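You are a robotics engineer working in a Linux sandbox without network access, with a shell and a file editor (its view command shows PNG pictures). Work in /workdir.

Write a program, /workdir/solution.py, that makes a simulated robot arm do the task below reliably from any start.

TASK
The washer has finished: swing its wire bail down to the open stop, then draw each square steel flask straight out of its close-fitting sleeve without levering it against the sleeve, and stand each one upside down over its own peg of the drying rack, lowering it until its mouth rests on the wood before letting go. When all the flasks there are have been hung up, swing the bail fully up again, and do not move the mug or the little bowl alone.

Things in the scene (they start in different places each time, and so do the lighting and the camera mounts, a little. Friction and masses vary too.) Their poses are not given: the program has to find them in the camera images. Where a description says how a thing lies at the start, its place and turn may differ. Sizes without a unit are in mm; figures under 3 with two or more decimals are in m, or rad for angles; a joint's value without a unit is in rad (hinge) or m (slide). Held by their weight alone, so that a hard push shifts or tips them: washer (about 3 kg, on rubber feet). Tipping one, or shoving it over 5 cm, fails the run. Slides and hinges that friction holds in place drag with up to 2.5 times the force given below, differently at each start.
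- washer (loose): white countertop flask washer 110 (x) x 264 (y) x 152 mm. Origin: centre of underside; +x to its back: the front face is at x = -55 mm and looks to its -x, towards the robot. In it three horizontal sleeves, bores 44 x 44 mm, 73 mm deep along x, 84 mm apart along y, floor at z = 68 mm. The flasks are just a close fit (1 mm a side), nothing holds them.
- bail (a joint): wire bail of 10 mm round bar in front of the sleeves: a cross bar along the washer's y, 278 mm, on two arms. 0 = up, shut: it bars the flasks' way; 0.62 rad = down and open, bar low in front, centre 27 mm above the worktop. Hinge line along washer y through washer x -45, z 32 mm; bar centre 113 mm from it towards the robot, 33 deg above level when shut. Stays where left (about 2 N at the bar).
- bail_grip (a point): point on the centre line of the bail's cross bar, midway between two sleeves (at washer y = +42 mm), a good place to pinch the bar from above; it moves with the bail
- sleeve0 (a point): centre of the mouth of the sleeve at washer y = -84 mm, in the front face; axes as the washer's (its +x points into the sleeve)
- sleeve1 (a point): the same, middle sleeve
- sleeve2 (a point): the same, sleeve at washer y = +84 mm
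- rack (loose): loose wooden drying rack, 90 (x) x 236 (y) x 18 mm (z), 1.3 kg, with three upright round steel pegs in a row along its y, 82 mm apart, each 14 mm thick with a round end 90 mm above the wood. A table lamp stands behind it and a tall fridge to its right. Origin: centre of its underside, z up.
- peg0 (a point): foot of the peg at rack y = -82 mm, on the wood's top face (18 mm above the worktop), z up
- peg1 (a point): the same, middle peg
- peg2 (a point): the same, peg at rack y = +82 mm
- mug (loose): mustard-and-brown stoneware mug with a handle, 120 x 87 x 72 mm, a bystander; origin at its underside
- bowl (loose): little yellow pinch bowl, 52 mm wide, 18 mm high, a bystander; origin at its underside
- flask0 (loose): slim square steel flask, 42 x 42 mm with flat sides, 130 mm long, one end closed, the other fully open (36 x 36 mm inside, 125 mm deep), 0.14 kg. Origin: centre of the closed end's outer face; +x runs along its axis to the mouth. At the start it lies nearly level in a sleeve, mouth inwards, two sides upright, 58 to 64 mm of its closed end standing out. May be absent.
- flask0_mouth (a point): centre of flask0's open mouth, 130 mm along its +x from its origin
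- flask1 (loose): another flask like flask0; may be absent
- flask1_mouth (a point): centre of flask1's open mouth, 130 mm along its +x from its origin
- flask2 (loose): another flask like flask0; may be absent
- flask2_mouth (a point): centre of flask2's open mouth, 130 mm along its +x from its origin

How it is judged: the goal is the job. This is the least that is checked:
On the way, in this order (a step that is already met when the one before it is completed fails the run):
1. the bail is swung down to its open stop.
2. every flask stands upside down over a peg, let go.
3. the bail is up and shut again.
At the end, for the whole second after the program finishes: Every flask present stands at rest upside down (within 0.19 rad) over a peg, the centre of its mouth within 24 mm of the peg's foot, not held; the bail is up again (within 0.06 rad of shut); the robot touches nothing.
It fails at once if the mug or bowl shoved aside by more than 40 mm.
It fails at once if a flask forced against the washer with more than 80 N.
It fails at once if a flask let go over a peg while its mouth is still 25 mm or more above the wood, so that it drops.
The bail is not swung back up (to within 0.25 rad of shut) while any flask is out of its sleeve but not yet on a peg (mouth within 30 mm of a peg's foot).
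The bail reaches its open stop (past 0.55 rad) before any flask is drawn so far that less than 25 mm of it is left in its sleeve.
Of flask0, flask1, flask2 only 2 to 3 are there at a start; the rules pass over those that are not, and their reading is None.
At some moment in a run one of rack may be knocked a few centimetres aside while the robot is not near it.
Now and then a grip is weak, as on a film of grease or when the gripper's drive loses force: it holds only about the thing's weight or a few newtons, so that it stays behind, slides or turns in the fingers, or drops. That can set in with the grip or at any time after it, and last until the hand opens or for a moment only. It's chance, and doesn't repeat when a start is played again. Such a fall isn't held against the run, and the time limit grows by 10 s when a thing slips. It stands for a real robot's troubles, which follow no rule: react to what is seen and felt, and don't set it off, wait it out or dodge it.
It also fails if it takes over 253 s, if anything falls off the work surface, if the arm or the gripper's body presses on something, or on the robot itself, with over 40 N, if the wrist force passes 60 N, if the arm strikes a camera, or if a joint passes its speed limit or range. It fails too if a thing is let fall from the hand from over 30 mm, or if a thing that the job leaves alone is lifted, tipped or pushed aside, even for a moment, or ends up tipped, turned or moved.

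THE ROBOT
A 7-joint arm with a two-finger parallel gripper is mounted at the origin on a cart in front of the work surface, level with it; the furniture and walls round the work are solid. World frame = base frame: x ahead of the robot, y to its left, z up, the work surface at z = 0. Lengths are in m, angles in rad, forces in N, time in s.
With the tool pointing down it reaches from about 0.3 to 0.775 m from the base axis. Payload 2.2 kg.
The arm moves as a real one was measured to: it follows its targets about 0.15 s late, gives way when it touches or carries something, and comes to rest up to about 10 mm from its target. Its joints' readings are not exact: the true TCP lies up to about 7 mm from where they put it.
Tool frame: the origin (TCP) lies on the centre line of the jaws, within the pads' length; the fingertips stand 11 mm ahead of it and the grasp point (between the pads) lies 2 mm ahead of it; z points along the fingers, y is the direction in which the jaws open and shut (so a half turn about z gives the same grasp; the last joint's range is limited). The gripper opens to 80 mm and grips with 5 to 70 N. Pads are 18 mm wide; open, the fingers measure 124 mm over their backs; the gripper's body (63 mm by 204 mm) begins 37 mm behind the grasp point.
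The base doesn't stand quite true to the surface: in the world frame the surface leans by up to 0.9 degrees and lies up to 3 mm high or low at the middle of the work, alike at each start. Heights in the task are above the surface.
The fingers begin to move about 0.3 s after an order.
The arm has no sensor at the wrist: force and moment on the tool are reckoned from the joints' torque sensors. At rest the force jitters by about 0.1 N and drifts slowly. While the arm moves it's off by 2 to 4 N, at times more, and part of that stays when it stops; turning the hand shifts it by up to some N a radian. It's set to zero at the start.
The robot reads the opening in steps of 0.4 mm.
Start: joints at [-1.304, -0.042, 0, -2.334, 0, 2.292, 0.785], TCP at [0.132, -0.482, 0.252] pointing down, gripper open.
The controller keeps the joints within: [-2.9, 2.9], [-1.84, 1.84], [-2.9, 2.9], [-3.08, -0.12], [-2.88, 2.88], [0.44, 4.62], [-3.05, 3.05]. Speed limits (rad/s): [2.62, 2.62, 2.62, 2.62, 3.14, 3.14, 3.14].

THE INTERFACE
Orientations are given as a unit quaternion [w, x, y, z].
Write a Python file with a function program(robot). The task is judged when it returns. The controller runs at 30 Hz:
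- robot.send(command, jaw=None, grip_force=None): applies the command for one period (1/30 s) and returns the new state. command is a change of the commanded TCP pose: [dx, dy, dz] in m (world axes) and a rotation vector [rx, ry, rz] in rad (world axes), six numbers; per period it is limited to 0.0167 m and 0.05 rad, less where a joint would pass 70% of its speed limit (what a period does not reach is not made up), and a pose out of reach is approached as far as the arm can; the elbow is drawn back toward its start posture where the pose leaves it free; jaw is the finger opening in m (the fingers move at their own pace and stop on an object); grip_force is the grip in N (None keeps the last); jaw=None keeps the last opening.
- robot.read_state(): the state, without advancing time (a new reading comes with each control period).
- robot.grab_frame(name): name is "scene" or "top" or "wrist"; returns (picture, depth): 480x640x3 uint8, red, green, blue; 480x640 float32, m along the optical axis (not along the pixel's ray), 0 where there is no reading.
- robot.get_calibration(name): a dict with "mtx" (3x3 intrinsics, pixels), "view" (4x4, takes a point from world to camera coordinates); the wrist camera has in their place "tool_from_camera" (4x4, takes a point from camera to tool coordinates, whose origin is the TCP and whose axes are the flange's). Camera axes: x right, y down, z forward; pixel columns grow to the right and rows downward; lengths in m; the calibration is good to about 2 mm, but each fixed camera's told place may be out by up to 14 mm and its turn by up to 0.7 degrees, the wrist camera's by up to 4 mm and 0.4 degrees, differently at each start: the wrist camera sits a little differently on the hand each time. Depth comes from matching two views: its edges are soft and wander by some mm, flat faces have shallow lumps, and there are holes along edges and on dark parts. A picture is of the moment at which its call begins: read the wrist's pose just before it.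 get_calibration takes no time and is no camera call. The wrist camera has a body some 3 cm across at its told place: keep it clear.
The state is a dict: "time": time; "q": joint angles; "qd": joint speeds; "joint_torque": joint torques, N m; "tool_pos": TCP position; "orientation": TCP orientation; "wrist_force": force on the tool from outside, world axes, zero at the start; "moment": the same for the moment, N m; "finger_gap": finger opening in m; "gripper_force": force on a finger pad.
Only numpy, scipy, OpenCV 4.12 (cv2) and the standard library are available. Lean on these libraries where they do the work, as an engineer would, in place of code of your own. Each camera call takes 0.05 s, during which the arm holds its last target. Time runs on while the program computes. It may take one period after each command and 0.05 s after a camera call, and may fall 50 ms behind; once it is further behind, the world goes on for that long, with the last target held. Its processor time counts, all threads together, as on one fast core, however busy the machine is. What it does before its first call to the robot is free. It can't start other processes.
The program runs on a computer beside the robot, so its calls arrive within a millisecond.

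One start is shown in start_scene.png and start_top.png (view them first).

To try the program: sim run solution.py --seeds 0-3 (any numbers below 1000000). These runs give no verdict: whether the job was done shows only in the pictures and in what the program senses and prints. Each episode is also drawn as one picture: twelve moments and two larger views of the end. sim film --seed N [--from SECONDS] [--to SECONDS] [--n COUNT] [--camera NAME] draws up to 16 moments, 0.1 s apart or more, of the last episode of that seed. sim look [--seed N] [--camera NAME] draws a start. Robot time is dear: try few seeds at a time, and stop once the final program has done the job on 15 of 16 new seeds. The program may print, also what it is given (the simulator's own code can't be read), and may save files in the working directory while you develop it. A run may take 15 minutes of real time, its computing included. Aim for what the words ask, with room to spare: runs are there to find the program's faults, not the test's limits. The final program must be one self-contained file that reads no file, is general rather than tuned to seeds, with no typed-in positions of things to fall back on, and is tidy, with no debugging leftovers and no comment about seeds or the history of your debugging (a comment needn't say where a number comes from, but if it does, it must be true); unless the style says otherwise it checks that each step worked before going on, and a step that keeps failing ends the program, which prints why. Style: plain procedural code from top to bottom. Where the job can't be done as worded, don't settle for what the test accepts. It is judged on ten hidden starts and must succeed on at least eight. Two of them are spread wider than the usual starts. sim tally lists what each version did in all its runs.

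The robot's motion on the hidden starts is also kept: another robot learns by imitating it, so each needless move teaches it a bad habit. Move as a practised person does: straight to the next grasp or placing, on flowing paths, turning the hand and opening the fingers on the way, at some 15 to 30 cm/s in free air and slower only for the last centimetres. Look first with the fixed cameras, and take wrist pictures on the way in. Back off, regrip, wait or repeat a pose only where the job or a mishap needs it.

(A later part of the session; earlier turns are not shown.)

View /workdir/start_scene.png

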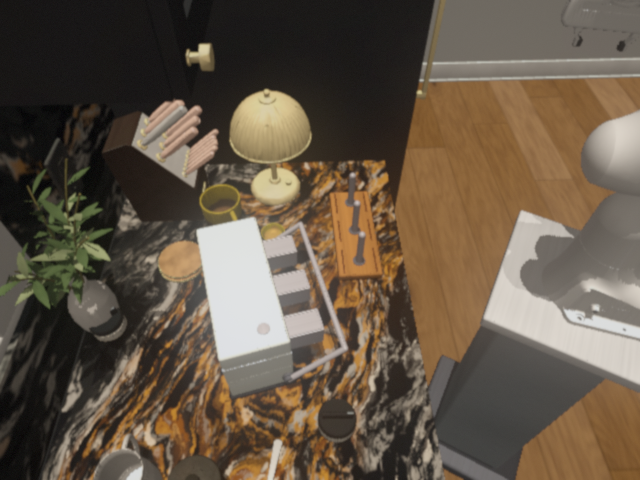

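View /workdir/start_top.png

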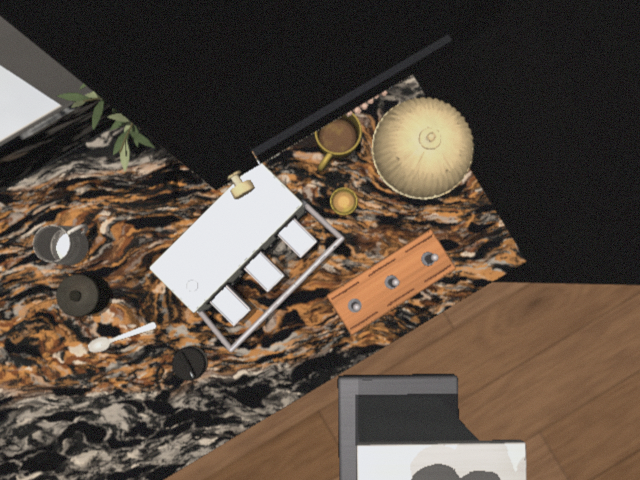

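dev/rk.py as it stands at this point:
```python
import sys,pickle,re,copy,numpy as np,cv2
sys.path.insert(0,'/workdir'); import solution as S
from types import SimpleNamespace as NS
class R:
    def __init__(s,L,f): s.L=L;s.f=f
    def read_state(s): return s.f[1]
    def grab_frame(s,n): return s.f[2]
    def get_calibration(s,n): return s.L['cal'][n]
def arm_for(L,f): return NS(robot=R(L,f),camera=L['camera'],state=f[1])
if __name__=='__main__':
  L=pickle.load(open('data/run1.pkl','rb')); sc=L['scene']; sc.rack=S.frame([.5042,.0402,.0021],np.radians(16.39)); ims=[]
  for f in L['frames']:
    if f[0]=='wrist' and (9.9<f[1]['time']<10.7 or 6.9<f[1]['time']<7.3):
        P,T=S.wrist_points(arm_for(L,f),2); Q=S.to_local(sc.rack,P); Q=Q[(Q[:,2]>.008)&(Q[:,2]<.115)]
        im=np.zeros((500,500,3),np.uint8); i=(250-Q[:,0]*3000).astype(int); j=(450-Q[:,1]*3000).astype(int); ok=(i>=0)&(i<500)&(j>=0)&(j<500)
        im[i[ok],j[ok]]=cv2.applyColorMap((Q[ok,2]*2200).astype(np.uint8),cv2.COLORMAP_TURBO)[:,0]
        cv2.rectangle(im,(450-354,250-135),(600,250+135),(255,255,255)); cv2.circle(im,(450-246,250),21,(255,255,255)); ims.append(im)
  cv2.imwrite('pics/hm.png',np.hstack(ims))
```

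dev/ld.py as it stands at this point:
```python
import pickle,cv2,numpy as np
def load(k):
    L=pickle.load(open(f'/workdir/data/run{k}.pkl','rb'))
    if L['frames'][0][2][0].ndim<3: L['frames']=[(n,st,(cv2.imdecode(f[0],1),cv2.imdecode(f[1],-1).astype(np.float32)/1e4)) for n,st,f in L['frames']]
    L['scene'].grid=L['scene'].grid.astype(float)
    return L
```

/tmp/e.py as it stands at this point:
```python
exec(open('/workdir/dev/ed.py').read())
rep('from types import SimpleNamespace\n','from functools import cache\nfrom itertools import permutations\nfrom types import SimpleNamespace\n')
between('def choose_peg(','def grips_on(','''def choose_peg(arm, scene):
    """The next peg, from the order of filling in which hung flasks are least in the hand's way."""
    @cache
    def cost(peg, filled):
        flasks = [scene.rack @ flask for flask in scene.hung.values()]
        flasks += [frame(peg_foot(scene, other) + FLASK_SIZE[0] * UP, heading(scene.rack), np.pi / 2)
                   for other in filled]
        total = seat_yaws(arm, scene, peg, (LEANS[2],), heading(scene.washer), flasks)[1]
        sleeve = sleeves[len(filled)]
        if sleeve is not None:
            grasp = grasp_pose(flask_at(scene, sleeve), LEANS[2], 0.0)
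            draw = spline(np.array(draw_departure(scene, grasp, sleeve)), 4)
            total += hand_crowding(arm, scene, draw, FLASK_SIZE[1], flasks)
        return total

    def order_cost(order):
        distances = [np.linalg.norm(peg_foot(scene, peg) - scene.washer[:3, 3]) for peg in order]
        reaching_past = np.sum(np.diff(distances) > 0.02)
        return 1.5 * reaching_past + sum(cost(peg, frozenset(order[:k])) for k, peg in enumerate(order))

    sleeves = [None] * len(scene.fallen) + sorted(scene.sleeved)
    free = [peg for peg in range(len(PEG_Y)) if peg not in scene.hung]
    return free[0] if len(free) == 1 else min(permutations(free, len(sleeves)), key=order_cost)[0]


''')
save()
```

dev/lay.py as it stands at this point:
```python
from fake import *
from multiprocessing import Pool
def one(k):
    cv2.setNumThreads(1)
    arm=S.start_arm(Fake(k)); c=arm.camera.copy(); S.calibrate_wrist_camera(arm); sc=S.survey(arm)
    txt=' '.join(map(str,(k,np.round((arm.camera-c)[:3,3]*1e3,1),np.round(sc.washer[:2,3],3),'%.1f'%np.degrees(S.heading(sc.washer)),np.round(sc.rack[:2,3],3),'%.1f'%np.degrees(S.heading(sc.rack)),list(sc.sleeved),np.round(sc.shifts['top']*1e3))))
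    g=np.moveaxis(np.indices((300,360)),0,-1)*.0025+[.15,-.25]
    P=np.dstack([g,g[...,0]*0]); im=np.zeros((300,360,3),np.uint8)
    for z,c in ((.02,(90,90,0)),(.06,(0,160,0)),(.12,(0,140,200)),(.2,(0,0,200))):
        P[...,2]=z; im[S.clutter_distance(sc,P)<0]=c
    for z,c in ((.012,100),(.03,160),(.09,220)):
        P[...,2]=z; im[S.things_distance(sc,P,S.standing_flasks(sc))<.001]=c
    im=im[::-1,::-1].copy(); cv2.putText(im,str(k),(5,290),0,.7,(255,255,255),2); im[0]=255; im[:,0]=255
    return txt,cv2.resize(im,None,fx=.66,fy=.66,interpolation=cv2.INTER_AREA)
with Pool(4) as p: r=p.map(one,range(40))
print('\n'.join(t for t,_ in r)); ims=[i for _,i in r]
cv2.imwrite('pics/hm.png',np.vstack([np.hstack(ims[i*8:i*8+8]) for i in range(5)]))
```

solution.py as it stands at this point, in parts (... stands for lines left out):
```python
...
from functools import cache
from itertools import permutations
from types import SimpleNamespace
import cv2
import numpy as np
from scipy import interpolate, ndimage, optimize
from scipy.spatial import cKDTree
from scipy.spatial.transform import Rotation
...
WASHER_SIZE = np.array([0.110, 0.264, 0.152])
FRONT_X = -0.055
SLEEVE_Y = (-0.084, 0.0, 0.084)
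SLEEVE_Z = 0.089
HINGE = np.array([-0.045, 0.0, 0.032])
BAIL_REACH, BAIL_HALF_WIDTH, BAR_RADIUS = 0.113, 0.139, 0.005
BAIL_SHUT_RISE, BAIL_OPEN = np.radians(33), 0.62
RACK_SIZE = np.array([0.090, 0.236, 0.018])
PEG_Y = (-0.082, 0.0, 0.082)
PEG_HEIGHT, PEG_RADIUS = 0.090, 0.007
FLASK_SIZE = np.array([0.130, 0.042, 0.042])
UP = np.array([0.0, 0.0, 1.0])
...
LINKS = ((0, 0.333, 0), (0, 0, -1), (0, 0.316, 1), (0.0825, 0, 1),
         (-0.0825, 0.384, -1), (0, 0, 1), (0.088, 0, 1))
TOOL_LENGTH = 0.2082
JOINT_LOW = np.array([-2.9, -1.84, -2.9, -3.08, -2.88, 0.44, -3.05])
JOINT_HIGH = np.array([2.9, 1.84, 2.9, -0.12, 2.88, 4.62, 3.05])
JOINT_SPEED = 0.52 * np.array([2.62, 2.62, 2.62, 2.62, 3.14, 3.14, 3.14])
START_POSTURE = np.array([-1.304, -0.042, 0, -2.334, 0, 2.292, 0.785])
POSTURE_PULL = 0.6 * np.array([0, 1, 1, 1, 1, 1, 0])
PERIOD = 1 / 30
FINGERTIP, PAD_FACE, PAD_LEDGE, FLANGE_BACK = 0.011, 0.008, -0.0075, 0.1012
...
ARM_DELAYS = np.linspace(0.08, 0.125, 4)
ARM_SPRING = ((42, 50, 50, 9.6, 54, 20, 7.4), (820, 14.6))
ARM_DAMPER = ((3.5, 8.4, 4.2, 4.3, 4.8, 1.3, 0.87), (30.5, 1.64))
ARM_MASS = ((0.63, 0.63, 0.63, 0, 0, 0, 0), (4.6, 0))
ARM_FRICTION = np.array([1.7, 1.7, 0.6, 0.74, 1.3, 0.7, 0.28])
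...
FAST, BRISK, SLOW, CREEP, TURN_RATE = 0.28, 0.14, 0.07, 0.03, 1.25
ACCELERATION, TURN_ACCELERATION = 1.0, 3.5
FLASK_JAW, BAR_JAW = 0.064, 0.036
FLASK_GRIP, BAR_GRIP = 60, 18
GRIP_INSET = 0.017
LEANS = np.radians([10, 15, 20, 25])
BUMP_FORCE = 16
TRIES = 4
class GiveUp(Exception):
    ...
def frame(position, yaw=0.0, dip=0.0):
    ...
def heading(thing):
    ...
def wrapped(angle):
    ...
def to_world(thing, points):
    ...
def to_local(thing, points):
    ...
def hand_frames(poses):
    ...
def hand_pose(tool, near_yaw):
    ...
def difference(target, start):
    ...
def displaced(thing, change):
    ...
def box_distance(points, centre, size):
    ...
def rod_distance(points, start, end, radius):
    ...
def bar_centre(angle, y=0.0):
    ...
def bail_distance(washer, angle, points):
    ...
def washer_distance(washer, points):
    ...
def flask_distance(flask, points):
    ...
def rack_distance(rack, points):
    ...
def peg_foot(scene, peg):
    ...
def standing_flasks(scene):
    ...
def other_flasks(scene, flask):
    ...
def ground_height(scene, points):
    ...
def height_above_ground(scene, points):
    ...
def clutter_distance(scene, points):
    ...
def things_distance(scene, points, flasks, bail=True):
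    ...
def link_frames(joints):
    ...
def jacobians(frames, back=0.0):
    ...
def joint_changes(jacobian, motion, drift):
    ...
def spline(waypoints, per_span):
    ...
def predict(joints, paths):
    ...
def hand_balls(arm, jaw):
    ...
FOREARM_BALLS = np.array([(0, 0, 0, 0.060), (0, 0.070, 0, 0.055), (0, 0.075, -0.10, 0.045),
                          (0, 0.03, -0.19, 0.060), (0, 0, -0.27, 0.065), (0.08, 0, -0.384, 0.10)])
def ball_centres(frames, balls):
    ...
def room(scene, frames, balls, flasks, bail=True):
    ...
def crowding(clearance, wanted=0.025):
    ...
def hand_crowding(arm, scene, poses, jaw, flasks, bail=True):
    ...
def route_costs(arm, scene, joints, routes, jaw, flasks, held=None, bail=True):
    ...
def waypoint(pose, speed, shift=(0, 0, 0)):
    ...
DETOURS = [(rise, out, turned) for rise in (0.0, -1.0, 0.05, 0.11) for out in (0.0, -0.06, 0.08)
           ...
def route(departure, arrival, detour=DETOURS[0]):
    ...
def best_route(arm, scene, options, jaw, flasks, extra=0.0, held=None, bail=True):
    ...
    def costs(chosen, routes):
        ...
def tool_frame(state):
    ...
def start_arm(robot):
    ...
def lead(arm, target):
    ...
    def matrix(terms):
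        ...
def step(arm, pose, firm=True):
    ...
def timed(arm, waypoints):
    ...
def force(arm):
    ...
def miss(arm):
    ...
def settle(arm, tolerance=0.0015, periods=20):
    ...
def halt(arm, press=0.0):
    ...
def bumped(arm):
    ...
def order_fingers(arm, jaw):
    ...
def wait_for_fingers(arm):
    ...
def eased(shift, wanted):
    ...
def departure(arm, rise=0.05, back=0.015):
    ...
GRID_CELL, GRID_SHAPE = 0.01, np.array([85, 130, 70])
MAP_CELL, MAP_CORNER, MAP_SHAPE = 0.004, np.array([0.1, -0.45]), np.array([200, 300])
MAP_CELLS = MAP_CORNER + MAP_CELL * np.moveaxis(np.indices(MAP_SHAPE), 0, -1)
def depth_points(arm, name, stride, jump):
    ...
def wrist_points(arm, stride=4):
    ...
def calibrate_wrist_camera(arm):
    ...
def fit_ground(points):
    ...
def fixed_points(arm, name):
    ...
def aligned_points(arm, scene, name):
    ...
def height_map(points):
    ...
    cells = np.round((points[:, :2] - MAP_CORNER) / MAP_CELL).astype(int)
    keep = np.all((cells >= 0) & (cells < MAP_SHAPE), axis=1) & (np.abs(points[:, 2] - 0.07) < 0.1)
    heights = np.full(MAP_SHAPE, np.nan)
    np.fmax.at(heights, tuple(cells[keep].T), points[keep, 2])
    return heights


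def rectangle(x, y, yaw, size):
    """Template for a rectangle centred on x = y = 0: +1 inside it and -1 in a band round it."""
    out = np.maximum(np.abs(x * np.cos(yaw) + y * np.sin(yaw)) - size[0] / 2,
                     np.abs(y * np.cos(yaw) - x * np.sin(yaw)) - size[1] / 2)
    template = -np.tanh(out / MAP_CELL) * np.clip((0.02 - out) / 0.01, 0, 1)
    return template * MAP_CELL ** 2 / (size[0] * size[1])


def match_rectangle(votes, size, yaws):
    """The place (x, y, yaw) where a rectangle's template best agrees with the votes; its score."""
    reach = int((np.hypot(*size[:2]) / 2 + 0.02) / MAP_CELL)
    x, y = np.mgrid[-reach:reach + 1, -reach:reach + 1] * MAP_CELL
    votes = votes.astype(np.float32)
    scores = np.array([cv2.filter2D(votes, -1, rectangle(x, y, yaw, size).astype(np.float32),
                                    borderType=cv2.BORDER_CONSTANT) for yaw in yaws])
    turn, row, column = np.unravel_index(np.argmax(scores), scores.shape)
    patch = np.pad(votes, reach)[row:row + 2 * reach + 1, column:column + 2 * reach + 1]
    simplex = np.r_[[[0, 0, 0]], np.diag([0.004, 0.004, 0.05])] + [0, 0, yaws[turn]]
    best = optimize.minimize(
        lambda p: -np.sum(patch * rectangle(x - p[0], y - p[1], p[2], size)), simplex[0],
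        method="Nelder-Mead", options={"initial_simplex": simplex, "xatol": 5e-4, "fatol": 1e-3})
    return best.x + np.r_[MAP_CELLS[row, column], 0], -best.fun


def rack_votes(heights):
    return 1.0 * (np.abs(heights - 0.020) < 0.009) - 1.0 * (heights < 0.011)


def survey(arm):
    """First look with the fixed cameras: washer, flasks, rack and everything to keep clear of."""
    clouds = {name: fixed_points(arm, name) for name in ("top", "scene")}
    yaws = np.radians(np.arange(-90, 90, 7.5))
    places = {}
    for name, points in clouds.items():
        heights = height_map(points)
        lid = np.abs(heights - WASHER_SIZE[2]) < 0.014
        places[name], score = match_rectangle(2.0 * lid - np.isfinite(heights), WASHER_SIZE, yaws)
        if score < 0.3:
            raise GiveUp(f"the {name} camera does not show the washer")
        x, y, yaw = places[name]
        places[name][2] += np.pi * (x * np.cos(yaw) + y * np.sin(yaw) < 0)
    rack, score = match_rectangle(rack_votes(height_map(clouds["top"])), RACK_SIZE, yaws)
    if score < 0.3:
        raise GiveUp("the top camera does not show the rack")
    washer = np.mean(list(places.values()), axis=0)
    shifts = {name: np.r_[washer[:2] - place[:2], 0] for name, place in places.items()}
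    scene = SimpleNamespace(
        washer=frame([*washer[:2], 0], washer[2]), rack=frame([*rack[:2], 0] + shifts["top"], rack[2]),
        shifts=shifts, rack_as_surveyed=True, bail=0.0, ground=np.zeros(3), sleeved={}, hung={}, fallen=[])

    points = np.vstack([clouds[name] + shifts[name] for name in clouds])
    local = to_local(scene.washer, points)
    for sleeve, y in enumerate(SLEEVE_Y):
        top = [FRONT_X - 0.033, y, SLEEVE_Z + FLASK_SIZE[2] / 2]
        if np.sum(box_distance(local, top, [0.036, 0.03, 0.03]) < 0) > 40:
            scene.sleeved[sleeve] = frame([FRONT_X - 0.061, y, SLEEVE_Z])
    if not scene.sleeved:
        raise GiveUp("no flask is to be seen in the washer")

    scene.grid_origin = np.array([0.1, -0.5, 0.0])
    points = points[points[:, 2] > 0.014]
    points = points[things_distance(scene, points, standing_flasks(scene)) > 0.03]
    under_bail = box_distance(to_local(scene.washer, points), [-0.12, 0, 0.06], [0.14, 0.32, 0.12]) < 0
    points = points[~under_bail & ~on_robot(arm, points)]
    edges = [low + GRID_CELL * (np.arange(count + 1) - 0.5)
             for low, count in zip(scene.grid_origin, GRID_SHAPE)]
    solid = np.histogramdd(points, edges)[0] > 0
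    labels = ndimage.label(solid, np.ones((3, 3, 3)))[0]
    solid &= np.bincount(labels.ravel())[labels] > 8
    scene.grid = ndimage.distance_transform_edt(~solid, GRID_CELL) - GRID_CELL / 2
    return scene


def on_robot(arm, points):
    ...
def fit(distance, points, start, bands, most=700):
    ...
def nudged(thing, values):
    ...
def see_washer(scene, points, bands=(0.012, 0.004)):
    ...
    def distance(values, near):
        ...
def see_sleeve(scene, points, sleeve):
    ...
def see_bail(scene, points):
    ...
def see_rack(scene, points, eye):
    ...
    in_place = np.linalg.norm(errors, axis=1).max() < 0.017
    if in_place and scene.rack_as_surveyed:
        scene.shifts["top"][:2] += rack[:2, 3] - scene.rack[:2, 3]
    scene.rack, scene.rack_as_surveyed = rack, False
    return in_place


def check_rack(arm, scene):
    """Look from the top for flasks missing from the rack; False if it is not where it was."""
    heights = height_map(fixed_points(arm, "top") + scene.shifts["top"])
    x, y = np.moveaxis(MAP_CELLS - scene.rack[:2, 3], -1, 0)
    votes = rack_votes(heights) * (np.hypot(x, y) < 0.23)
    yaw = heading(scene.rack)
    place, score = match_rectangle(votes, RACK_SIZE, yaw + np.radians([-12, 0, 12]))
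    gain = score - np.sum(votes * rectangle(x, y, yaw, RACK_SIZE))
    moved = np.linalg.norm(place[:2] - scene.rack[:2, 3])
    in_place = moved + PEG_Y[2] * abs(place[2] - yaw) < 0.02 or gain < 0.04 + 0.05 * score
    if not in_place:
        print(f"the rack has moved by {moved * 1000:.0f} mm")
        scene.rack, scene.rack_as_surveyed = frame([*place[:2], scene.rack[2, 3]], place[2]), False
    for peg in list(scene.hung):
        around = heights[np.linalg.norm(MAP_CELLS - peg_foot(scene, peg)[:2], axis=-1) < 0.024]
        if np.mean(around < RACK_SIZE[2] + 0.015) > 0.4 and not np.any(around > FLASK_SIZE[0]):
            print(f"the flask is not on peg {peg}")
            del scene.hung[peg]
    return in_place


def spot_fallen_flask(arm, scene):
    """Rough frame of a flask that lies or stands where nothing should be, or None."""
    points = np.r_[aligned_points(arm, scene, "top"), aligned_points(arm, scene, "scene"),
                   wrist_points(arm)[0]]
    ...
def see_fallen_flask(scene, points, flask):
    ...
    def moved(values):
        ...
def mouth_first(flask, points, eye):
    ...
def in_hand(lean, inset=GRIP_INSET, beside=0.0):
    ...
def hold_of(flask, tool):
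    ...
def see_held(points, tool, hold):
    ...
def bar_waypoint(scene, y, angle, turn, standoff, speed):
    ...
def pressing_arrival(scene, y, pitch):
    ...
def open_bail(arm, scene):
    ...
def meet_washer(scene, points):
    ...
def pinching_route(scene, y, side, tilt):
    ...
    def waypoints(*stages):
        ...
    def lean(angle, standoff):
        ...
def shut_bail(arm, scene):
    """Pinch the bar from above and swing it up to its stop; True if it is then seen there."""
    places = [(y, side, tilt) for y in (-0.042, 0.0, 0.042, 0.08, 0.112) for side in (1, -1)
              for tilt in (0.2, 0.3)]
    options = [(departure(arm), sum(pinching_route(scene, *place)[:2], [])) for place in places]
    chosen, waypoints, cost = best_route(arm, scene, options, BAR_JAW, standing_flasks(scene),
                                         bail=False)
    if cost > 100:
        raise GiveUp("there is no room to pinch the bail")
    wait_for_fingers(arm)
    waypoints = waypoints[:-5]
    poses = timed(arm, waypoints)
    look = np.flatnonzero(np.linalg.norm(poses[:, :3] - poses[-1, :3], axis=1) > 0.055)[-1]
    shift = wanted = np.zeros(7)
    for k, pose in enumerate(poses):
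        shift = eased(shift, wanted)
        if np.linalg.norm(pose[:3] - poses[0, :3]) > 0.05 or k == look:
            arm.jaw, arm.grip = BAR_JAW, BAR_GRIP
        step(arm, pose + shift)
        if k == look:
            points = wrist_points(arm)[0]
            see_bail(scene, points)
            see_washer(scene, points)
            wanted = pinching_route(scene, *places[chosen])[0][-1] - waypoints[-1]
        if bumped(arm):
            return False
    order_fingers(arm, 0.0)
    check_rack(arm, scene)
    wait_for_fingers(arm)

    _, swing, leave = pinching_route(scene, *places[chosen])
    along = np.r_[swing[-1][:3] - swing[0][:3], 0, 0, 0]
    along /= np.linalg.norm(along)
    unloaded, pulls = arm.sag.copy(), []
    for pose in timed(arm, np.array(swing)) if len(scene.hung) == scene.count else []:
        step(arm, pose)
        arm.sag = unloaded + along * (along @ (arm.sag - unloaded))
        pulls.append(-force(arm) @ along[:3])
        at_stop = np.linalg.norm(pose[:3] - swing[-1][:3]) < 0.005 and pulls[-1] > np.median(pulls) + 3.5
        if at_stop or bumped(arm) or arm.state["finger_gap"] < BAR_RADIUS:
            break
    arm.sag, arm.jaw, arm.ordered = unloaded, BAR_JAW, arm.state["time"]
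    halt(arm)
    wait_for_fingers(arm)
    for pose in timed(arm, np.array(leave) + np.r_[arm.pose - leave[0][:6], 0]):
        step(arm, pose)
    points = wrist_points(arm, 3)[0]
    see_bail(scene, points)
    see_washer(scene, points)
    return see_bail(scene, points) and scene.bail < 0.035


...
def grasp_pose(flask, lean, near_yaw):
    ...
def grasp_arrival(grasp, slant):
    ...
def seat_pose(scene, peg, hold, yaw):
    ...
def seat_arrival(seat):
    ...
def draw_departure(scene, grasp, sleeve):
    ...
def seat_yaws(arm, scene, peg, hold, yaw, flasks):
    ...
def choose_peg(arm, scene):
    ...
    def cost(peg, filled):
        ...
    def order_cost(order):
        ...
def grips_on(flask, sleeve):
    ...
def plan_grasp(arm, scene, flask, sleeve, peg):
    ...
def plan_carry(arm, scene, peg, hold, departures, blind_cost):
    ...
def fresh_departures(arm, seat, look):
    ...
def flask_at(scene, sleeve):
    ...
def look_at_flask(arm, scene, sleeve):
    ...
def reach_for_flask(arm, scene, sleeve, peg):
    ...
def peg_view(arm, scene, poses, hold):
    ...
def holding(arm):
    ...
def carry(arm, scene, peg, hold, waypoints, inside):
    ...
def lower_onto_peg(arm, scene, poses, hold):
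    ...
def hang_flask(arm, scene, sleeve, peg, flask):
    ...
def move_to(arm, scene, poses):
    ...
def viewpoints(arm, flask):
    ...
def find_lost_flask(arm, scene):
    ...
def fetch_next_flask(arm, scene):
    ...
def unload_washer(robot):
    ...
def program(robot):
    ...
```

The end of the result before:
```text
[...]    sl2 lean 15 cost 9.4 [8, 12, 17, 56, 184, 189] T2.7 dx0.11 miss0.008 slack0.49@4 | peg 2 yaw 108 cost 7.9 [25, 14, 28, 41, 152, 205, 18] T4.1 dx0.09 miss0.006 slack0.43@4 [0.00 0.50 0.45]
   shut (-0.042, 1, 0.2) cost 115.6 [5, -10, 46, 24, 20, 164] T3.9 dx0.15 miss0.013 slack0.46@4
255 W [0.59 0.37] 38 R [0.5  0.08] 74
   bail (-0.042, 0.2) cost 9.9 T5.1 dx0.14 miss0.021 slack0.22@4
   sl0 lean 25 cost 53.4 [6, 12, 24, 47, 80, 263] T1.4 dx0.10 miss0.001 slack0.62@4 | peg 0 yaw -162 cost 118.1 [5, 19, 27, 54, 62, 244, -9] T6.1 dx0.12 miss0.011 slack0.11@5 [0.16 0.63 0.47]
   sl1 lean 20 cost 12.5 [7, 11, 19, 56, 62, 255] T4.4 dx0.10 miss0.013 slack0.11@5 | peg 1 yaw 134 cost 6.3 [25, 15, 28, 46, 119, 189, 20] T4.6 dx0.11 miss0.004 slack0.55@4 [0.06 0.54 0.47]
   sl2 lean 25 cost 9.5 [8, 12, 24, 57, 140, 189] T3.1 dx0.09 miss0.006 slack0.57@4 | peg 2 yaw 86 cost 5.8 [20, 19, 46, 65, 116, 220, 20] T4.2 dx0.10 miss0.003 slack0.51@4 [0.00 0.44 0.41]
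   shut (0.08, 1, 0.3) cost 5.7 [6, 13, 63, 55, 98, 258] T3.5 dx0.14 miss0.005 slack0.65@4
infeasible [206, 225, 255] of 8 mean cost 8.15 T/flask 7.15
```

```bash
cd /workdir && python3 dev/lay.py > /tmp/lay0.txt; cat > /tmp/e.py <<'E'
exec(open('/workdir/dev/ed.py').read())
between('def rectangle(','def rack_votes(','''def rectangle(x, y, yaw, size):
    """Soft-edged template, of unit sum, for a rectangle centred on x = y = 0."""
    out = np.maximum(np.abs(x * np.cos(yaw) + y * np.sin(yaw)) - size[0] / 2,
                     np.abs(y * np.cos(yaw) - x * np.sin(yaw)) - size[1] / 2)
    return (1 - np.tanh(out / MAP_CELL)) / 2 * MAP_CELL ** 2 / (size[0] * size[1])


def match_rectangle(votes, size, yaws, penalty=lambda x, y, yaw: 0.0):
    """The place (x, y, yaw) where a rectangle covers most votes, less the penalty; its score."""
    def loss(place):
        template = rectangle(x + cell[0] - place[0], y + cell[1] - place[1], place[2], size)
        return penalty(*place) - np.sum(patch * template)

    reach = int((np.hypot(*size[:2]) / 2 + 0.02) / MAP_CELL)
    x, y = np.mgrid[-reach:reach + 1, -reach:reach + 1] * MAP_CELL
    votes = votes.astype(np.float32)
    scores = np.array([cv2.filter2D(votes, -1, rectangle(x, y, yaw, size).astype(np.float32),
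                                    borderType=cv2.BORDER_CONSTANT)
                       - penalty(MAP_CELLS[..., 0], MAP_CELLS[..., 1], yaw) for yaw in yaws])
    turn, row, column = np.unravel_index(np.argmax(scores), scores.shape)
    cell = MAP_CELLS[row, column]
    patch = np.pad(votes, reach)[row:row + 2 * reach + 1, column:column + 2 * reach + 1]
    simplex = np.r_[[[0, 0, 0]], np.diag([0.004, 0.004, 0.05])] + [*cell, yaws[turn]]
    best = optimize.minimize(loss, simplex[0], method="Nelder-Mead",
                             options={"initial_simplex": simplex, "xatol": 1e-3, "fatol": 1e-3})
    return best.x, -best.fun


''')
between('def check_rack(','    for peg in list(scene.hung):','''def check_rack(arm, scene):
    """Look from the top for flasks missing from the rack; False if it is not where it was."""
    def penalty(x, y, yaw):
        return 15 * ((x - was[0]) ** 2 + (y - was[1]) ** 2) + 3 * (yaw - was[2]) ** 2

    was = np.r_[scene.rack[:2, 3], heading(scene.rack)]
    points = fixed_points(arm, "top") + scene.shifts["top"]
    points = points[np.linalg.norm(points[:, :2] - was[:2], axis=1) < 0.21]
    heights = height_map(points[bail_distance(scene.washer, scene.bail, points) > 0.012])
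    votes = np.where(scene.oddments, 0, rack_votes(heights))
    place, score = match_rectangle(votes, RACK_SIZE, was[2] + np.radians([-10, 0, 10]), penalty)
    x, y = np.moveaxis(MAP_CELLS - was[:2], -1, 0)
    gain = score - np.sum(votes * rectangle(x, y, was[2], RACK_SIZE))
    moved = np.linalg.norm(place[:2] - was[:2])
    in_place = moved + PEG_Y[2] * abs(place[2] - was[2]) < 0.012 or gain < 0.02 + 0.04 * score
    scene.dbg = (np.round((place - was) * [1e3, 1e3, 57.3]), round(score, 2), round(gain, 3), votes)
    if not in_place:
        print(f"the rack has moved by {moved * 1000:.0f} mm")
        scene.rack, scene.rack_as_surveyed = frame([*place[:2], scene.rack[2, 3]], place[2]), False
''')
rep('''    points = np.vstack([clouds[name] + shifts[name] for name in clouds])
''','''    points = clouds["top"] + shifts["top"]
    low_things = rack_votes(height_map(points[rack_distance(scene.rack, points) > 0.012])) > 0
    scene.oddments = ndimage.binary_dilation(ndimage.binary_opening(low_things), iterations=3)

    points = np.vstack([clouds[name] + shifts[name] for name in clouds])
''')
save()
E
python3 /tmp/e.py; export OMP_NUM_THREADS=1; python3 dev/lay.py > /tmp/lay1.txt; paste <(cut -d']' -f2- /tmp/lay0.txt) <(cut -d']' -f2- /tmp/lay1.txt) | head -40
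cat > dev/t6.py <<'E'
from rk import *
from ld import load
import io,contextlib
from multiprocessing import Pool
class R0(R):
    def grab_frame(s,n): return next(f[2] for f in s.L['frames'] if f[0]==n)
def one(k):
    cv2.setNumThreads(1); L=load(k); a=S.start_arm(R0(L,L['frames'][0])); s0=S.survey(a); sc=L['scene']; out=[]; ims=[]
    d=np.round((sc.shifts['top']-s0.shifts['top'])[:2]/.004).astype(int); sc.oddments=np.roll(s0.oddments,d,(0,1))
    ev=[(float(l.split('-')[0]),[float(v) for v in re.search(r'(\S+) (\S+) (\S+) y(\S+)$',l).groups()],l) for l in open(f'data/run{k}.txt').read().split('\n') if 'check_rack' in l or 'see_rack' in l]
    prev=None
    tops=[f for f in L['frames'] if f[0]=='top'][1:]
    for f in tops:
        t=f[1]['time']; before=[e for e in ev if e[0]<t-.09]
        p=before[-1][1] if before else ev[0][1]
        rack=S.frame(np.array(p[:3])/1e3,np.radians(p[3])); row=[]
        for dx in ((0,0),(.03,0),(-.03,0),(0,.03),(0,-.03)):
            sc.rack=rack@S.frame([*dx,0]); sc.bail=.62; sc.hung={}
            with contextlib.redirect_stdout(io.StringIO()): r=S.check_rack(arm_for(L,f),sc)
            if dx==(0,0):
                row.append('%s %s'%(r,sc.dbg[:3])); v=sc.dbg[3]; im=np.dstack([(v<0)*120,(v>0)*255,sc.oddments*150]).astype(np.uint8); im[np.abs(S.box_distance(S.to_local(rack,np.dstack([S.MAP_CELLS,v*0])),0,[.09,.236,1]))<.002]=255
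                im=im[45:150,80:190][::-1,::-1].copy(); cv2.putText(im,'%d %.0f'%(k,t),(0,10),0,.35,(0,255,255)); ims.append(im)
            else: row.append('%s%3.0f'%('.' if r else 'M',np.linalg.norm(sc.rack[:2,3]-rack[:2,3])*1e3))
        out.append('%d %5.1f '%(k,t)+' '.join(row[1:]+row[:1]))
    return out[:11],ims[:11]
with Pool(4) as p: r=p.map(one,range(13,25))
print('\n'.join(sum([x[0] for x in r],[])))
cv2.imwrite('pics/hm.png',cv2.resize(np.vstack([np.hstack(x[1]+[x[1][0]*0]*(11-len(x[1]))) for x in r]),None,fx=1.4,fy=1.4))
E
cd /workdir && PYTHONPATH=dev python3 dev/t6.py
```

View /workdir/pics/hm.png

```text
 [0.515 0.384] 54.7 [0.467 0.146] 50.9 [0, 1, 2] [-12.   2.   0.]	 [0.515 0.385] 54.7 [0.468 0.143] 50.3 [0, 1, 2] [-11.  -2.   0.]
 [0.498 0.347] 26.5 [0.499 0.046] 15.7 [0, 2] [ 6. -4.  0.]	 [0.5  0.35] 27.1 [0.499 0.045] 15.6 [0, 2] [ 7. -8.  0.]
 [0.532 0.384] 32.8 [0.476 0.082] 47.3 [0, 1] [-9.  8.  0.]	 [0.533 0.386] 32.7 [0.478 0.079] 47.4 [0, 1] [-7.  5.  0.]
 [0.565 0.359] 35.7 [0.505 0.025] 39.5 [0, 1, 2] [-1. 12.  0.]	 [0.566 0.361] 36.2 [0.508 0.021] 40.5 [0, 1, 2] [1. 8. 0.]
 [0.474 0.33 ] 23.2 [0.501 0.04 ] 7.7 [0, 1, 2] [0. 1. 0.]	 [0.476 0.332] 23.5 [0.501 0.037] 8.0 [0, 1, 2] [ 1. -3.  0.]
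 [0.537 0.409] 48.1 [0.51  0.092] -9.6 [0, 2] [-1.  5.  0.]	 [0.535 0.41 ] 47.6 [0.512 0.088] -9.8 [0, 2] [-0. -1.  0.]
 [0.539 0.302] 18.7 [0.477 0.017] 37.5 [0, 1, 2] [ 3. 13.  0.]	 [0.54  0.304] 18.8 [0.477 0.013] 37.8 [0, 1, 2] [4. 8. 0.]
 [0.546 0.318] 5.7 [0.485 0.04 ] 52.0 [0, 1, 2] [-7.  8.  0.]	 [0.548 0.319] 5.8 [0.484 0.035] 52.2 [0, 1, 2] [-8.  3.  0.]
 [0.588 0.394] 26.8 [0.484 0.017] 20.7 [0, 1] [2. 6. 0.]	 [0.59  0.396] 26.8 [0.485 0.012] 20.7 [0, 1] [3. 2. 0.]
 [0.512 0.362] 27.9 [0.463 0.038] 24.2 [0, 1, 2] [-13.   4.   0.]	 [0.513 0.362] 28.4 [0.464 0.035] 23.4 [0, 1, 2] [-12.   1.   0.]
 [0.474 0.311] 16.3 [0.538 0.033] 29.1 [0, 1] [-2.  6.  0.]	 [0.475 0.314] 15.6 [0.54  0.027] 30.7 [0, 1] [-1. -0.  0.]
 [0.534 0.36 ] 35.7 [0.471 0.065] 44.8 [0, 1, 2] [1. 3. 0.]	 [0.534 0.363] 36.0 [0.474 0.061] 44.9 [0, 1, 2] [ 4. -1.  0.]
 [0.567 0.377] 40.5 [0.469 0.105] -7.8 [0, 2] [-3. -5.  0.]	 [0.567 0.38 ] 41.0 [0.473 0.102] -8.6 [0, 2] [-0. -9.  0.]
 [0.577 0.355] 40.8 [0.421 0.137] 37.9 [0, 1] [-12.  -1.   0.]	 [0.577 0.358] 41.3 [0.423 0.133] 38.1 [0, 1] [-10.  -5.   0.]
 [0.464 0.355] 48.6 [0.49  0.117] -64.1 [0, 1, 2] [-0.  4.  0.]	 [0.462 0.357] 48.5 [0.489 0.111] -63.7 [0, 1, 2] [ 2. -1.  0.]
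 [0.554 0.37 ] 20.1 [0.452 0.128] 49.3 [0, 2] [-5. -1.  0.]	 [0.556 0.371] 20.1 [0.454 0.124] 49.1 [0, 2] [-5. -4.  0.]
 [0.466 0.328] 52.1 [0.532 0.004] 18.1 [0, 1, 2] [ 3. 15.  0.]	 [0.464 0.33 ] 51.9 [ 0.535 -0.001] 17.7 [0, 1, 2] [ 5. 10.  0.]
 [0.549 0.332] 5.1 [0.516 0.036] 14.6 [0, 1, 2] [10.  4.  0.]	 [0.551 0.334] 5.0 [0.516 0.031] 14.5 [0, 1, 2] [10. -1.  0.]
 [0.556 0.357] 26.3 [0.459 0.036] 28.4 [0, 1, 2] [-6. -1.  0.]	 [0.557 0.36 ] 26.5 [0.461 0.03 ] 27.5 [0, 1, 2] [-3. -6.  0.]
 [0.466 0.314] 15.9 [0.494 0.027] 13.4 [0, 1, 2] [-10.   2.   0.]	 [0.468 0.316] 16.0 [0.495 0.021] 13.2 [0, 1, 2] [-9. -3.  0.]
 [0.572 0.364] 33.5 [0.459 0.116] 47.4 [1, 2] [1. 6. 0.]	 [0.573 0.365] 34.2 [0.46  0.113] 47.4 [1, 2] [1. 3. 0.]
 [0.518 0.351] 44.8 [0.436 0.135] 42.1 [0, 2] [-9.  1.  0.]	 [0.516 0.351] 44.5 [0.437 0.131] 41.1 [0, 2] [-9. -4.  0.]
 [0.573 0.36 ] 29.1 [0.489 0.042] 2.1 [1, 2] [-7.  8.  0.]	 [0.575 0.362] 30.6 [0.489 0.038] 1.9 [1, 2] [-6.  5.  0.]
 [0.51  0.388] 57.9 [0.449 0.09 ] 13.3 [0, 1, 2] [-7.  8.  0.]	 [0.511 0.387] 57.7 [0.448 0.087] 12.8 [0, 1, 2] [-7.  6.  0.]
 [0.572 0.387] 35.3 [0.445 0.117] 26.5 [0, 1, 2] [3. 1. 0.]	 [0.572 0.389] 35.7 [0.447 0.112] 26.6 [0, 1, 2] [ 5. -4.  0.]
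 [0.497 0.362] 42.5 [0.49  0.018] 44.1 [0, 2] [-2.  4.  0.]	 [0.495 0.363] 41.9 [0.492 0.012] 44.8 [0, 2] [-1. -1.  0.]
 [0.47  0.322] 50.0 [0.459 0.074] 51.1 [0, 2] [4. 8. 0.]	 [0.468 0.324] 50.1 [0.462 0.07 ] 50.6 [0, 2] [6. 3. 0.]
 [0.548 0.395] 43.0 [0.463 0.069] 23.1 [0, 1, 2] [-3. 12.  0.]	 [0.548 0.398] 43.7 [0.466 0.065] 23.1 [0, 1, 2] [-0.  8.  0.]
 [0.519 0.363] 22.8 [0.481 0.041] 38.3 [1, 2] [-3.  3.  0.]	 [0.52  0.366] 23.9 [0.482 0.037] 38.2 [1, 2] [-2. -1.  0.]
 [0.537 0.389] 52.4 [0.467 0.142] 45.0 [0, 2] [ 5. -0.  0.]	 [0.534 0.392] 51.9 [0.472 0.135] 45.2 [0, 2] [ 9. -7.  0.]
 [0.534 0.37 ] 48.2 [0.481 0.009] 25.9 [0, 2] [7. 8. 0.]	 [0.533 0.37 ] 47.8 [0.481 0.005] 25.9 [0, 2] [8. 4. 0.]
 [0.545 0.359] 36.9 [0.521 0.018] 18.9 [1, 2] [-11.   1.   0.]	 [0.547 0.36 ] 37.2 [0.522 0.017] 19.2 [1, 2] [-10.  -1.   0.]
 [0.565 0.393] 31.8 [0.446 0.1  ] 45.1 [0, 1, 2] [-8. -6.  0.]	 [0.565 0.396] 31.9 [0.449 0.095] 45.4 [0, 1, 2] [ -5. -11.   0.]
 [0.502 0.319] 19.2 [0.491 0.011] 18.8 [0, 1, 2] [-6. -0.  0.]	 [0.502 0.323] 19.4 [0.492 0.004] 18.5 [0, 1, 2] [-5. -6.  0.]
 [0.534 0.398] 38.2 [0.532 0.034] -10.7 [0, 1, 2] [ 3. 11.  0.]	 [0.535 0.4  ] 38.6 [0.535 0.03 ] -10.6 [0, 1, 2] [6. 8. 0.]
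 [0.483 0.323] 41.4 [0.525 0.016] 19.6 [0, 1, 2] [-1. -5.  0.]	 [0.481 0.325] 41.2 [0.525 0.013] 19.6 [0, 1, 2] [ -0. -11.   0.]
 [0.48  0.324] 41.6 [0.499 0.036] 41.3 [1, 2] [-2. 13.  0.]	 [0.478 0.326] 41.1 [0.501 0.03 ] 41.2 [1, 2] [0. 7. 0.]
 [0.574 0.365] 41.7 [0.487 0.048] 47.1 [0, 1, 2] [-4.  2.  0.]	 [0.574 0.368] 41.7 [0.491 0.043] 47.2 [0, 1, 2] [-1. -2.  0.]
 [0.494 0.308] 45.6 [0.507 0.019] 30.9 [0, 1, 2] [-13.  -3.   0.]	 [0.492 0.311] 45.2 [0.51  0.015] 30.7 [0, 1, 2] [-10.  -8.   0.]
 [0.508 0.356] 27.6 [ 0.487 -0.   ] 36.4 [1, 2] [3. 6. 0.]	 [0.509 0.358] 27.8 [ 0.488 -0.005] 37.4 [1, 2] [4. 2. 0.]
Traceback (most recent call last):
  File "/workdir/dev/t6.py", line 1, in <module>
    from rk import *
  File "/workdir/dev/rk.py", line 1, in <module>
    import sys,pickle,re,copy,numpy as np,cv2
ModuleNotFoundError: No module named 'cv2'
```

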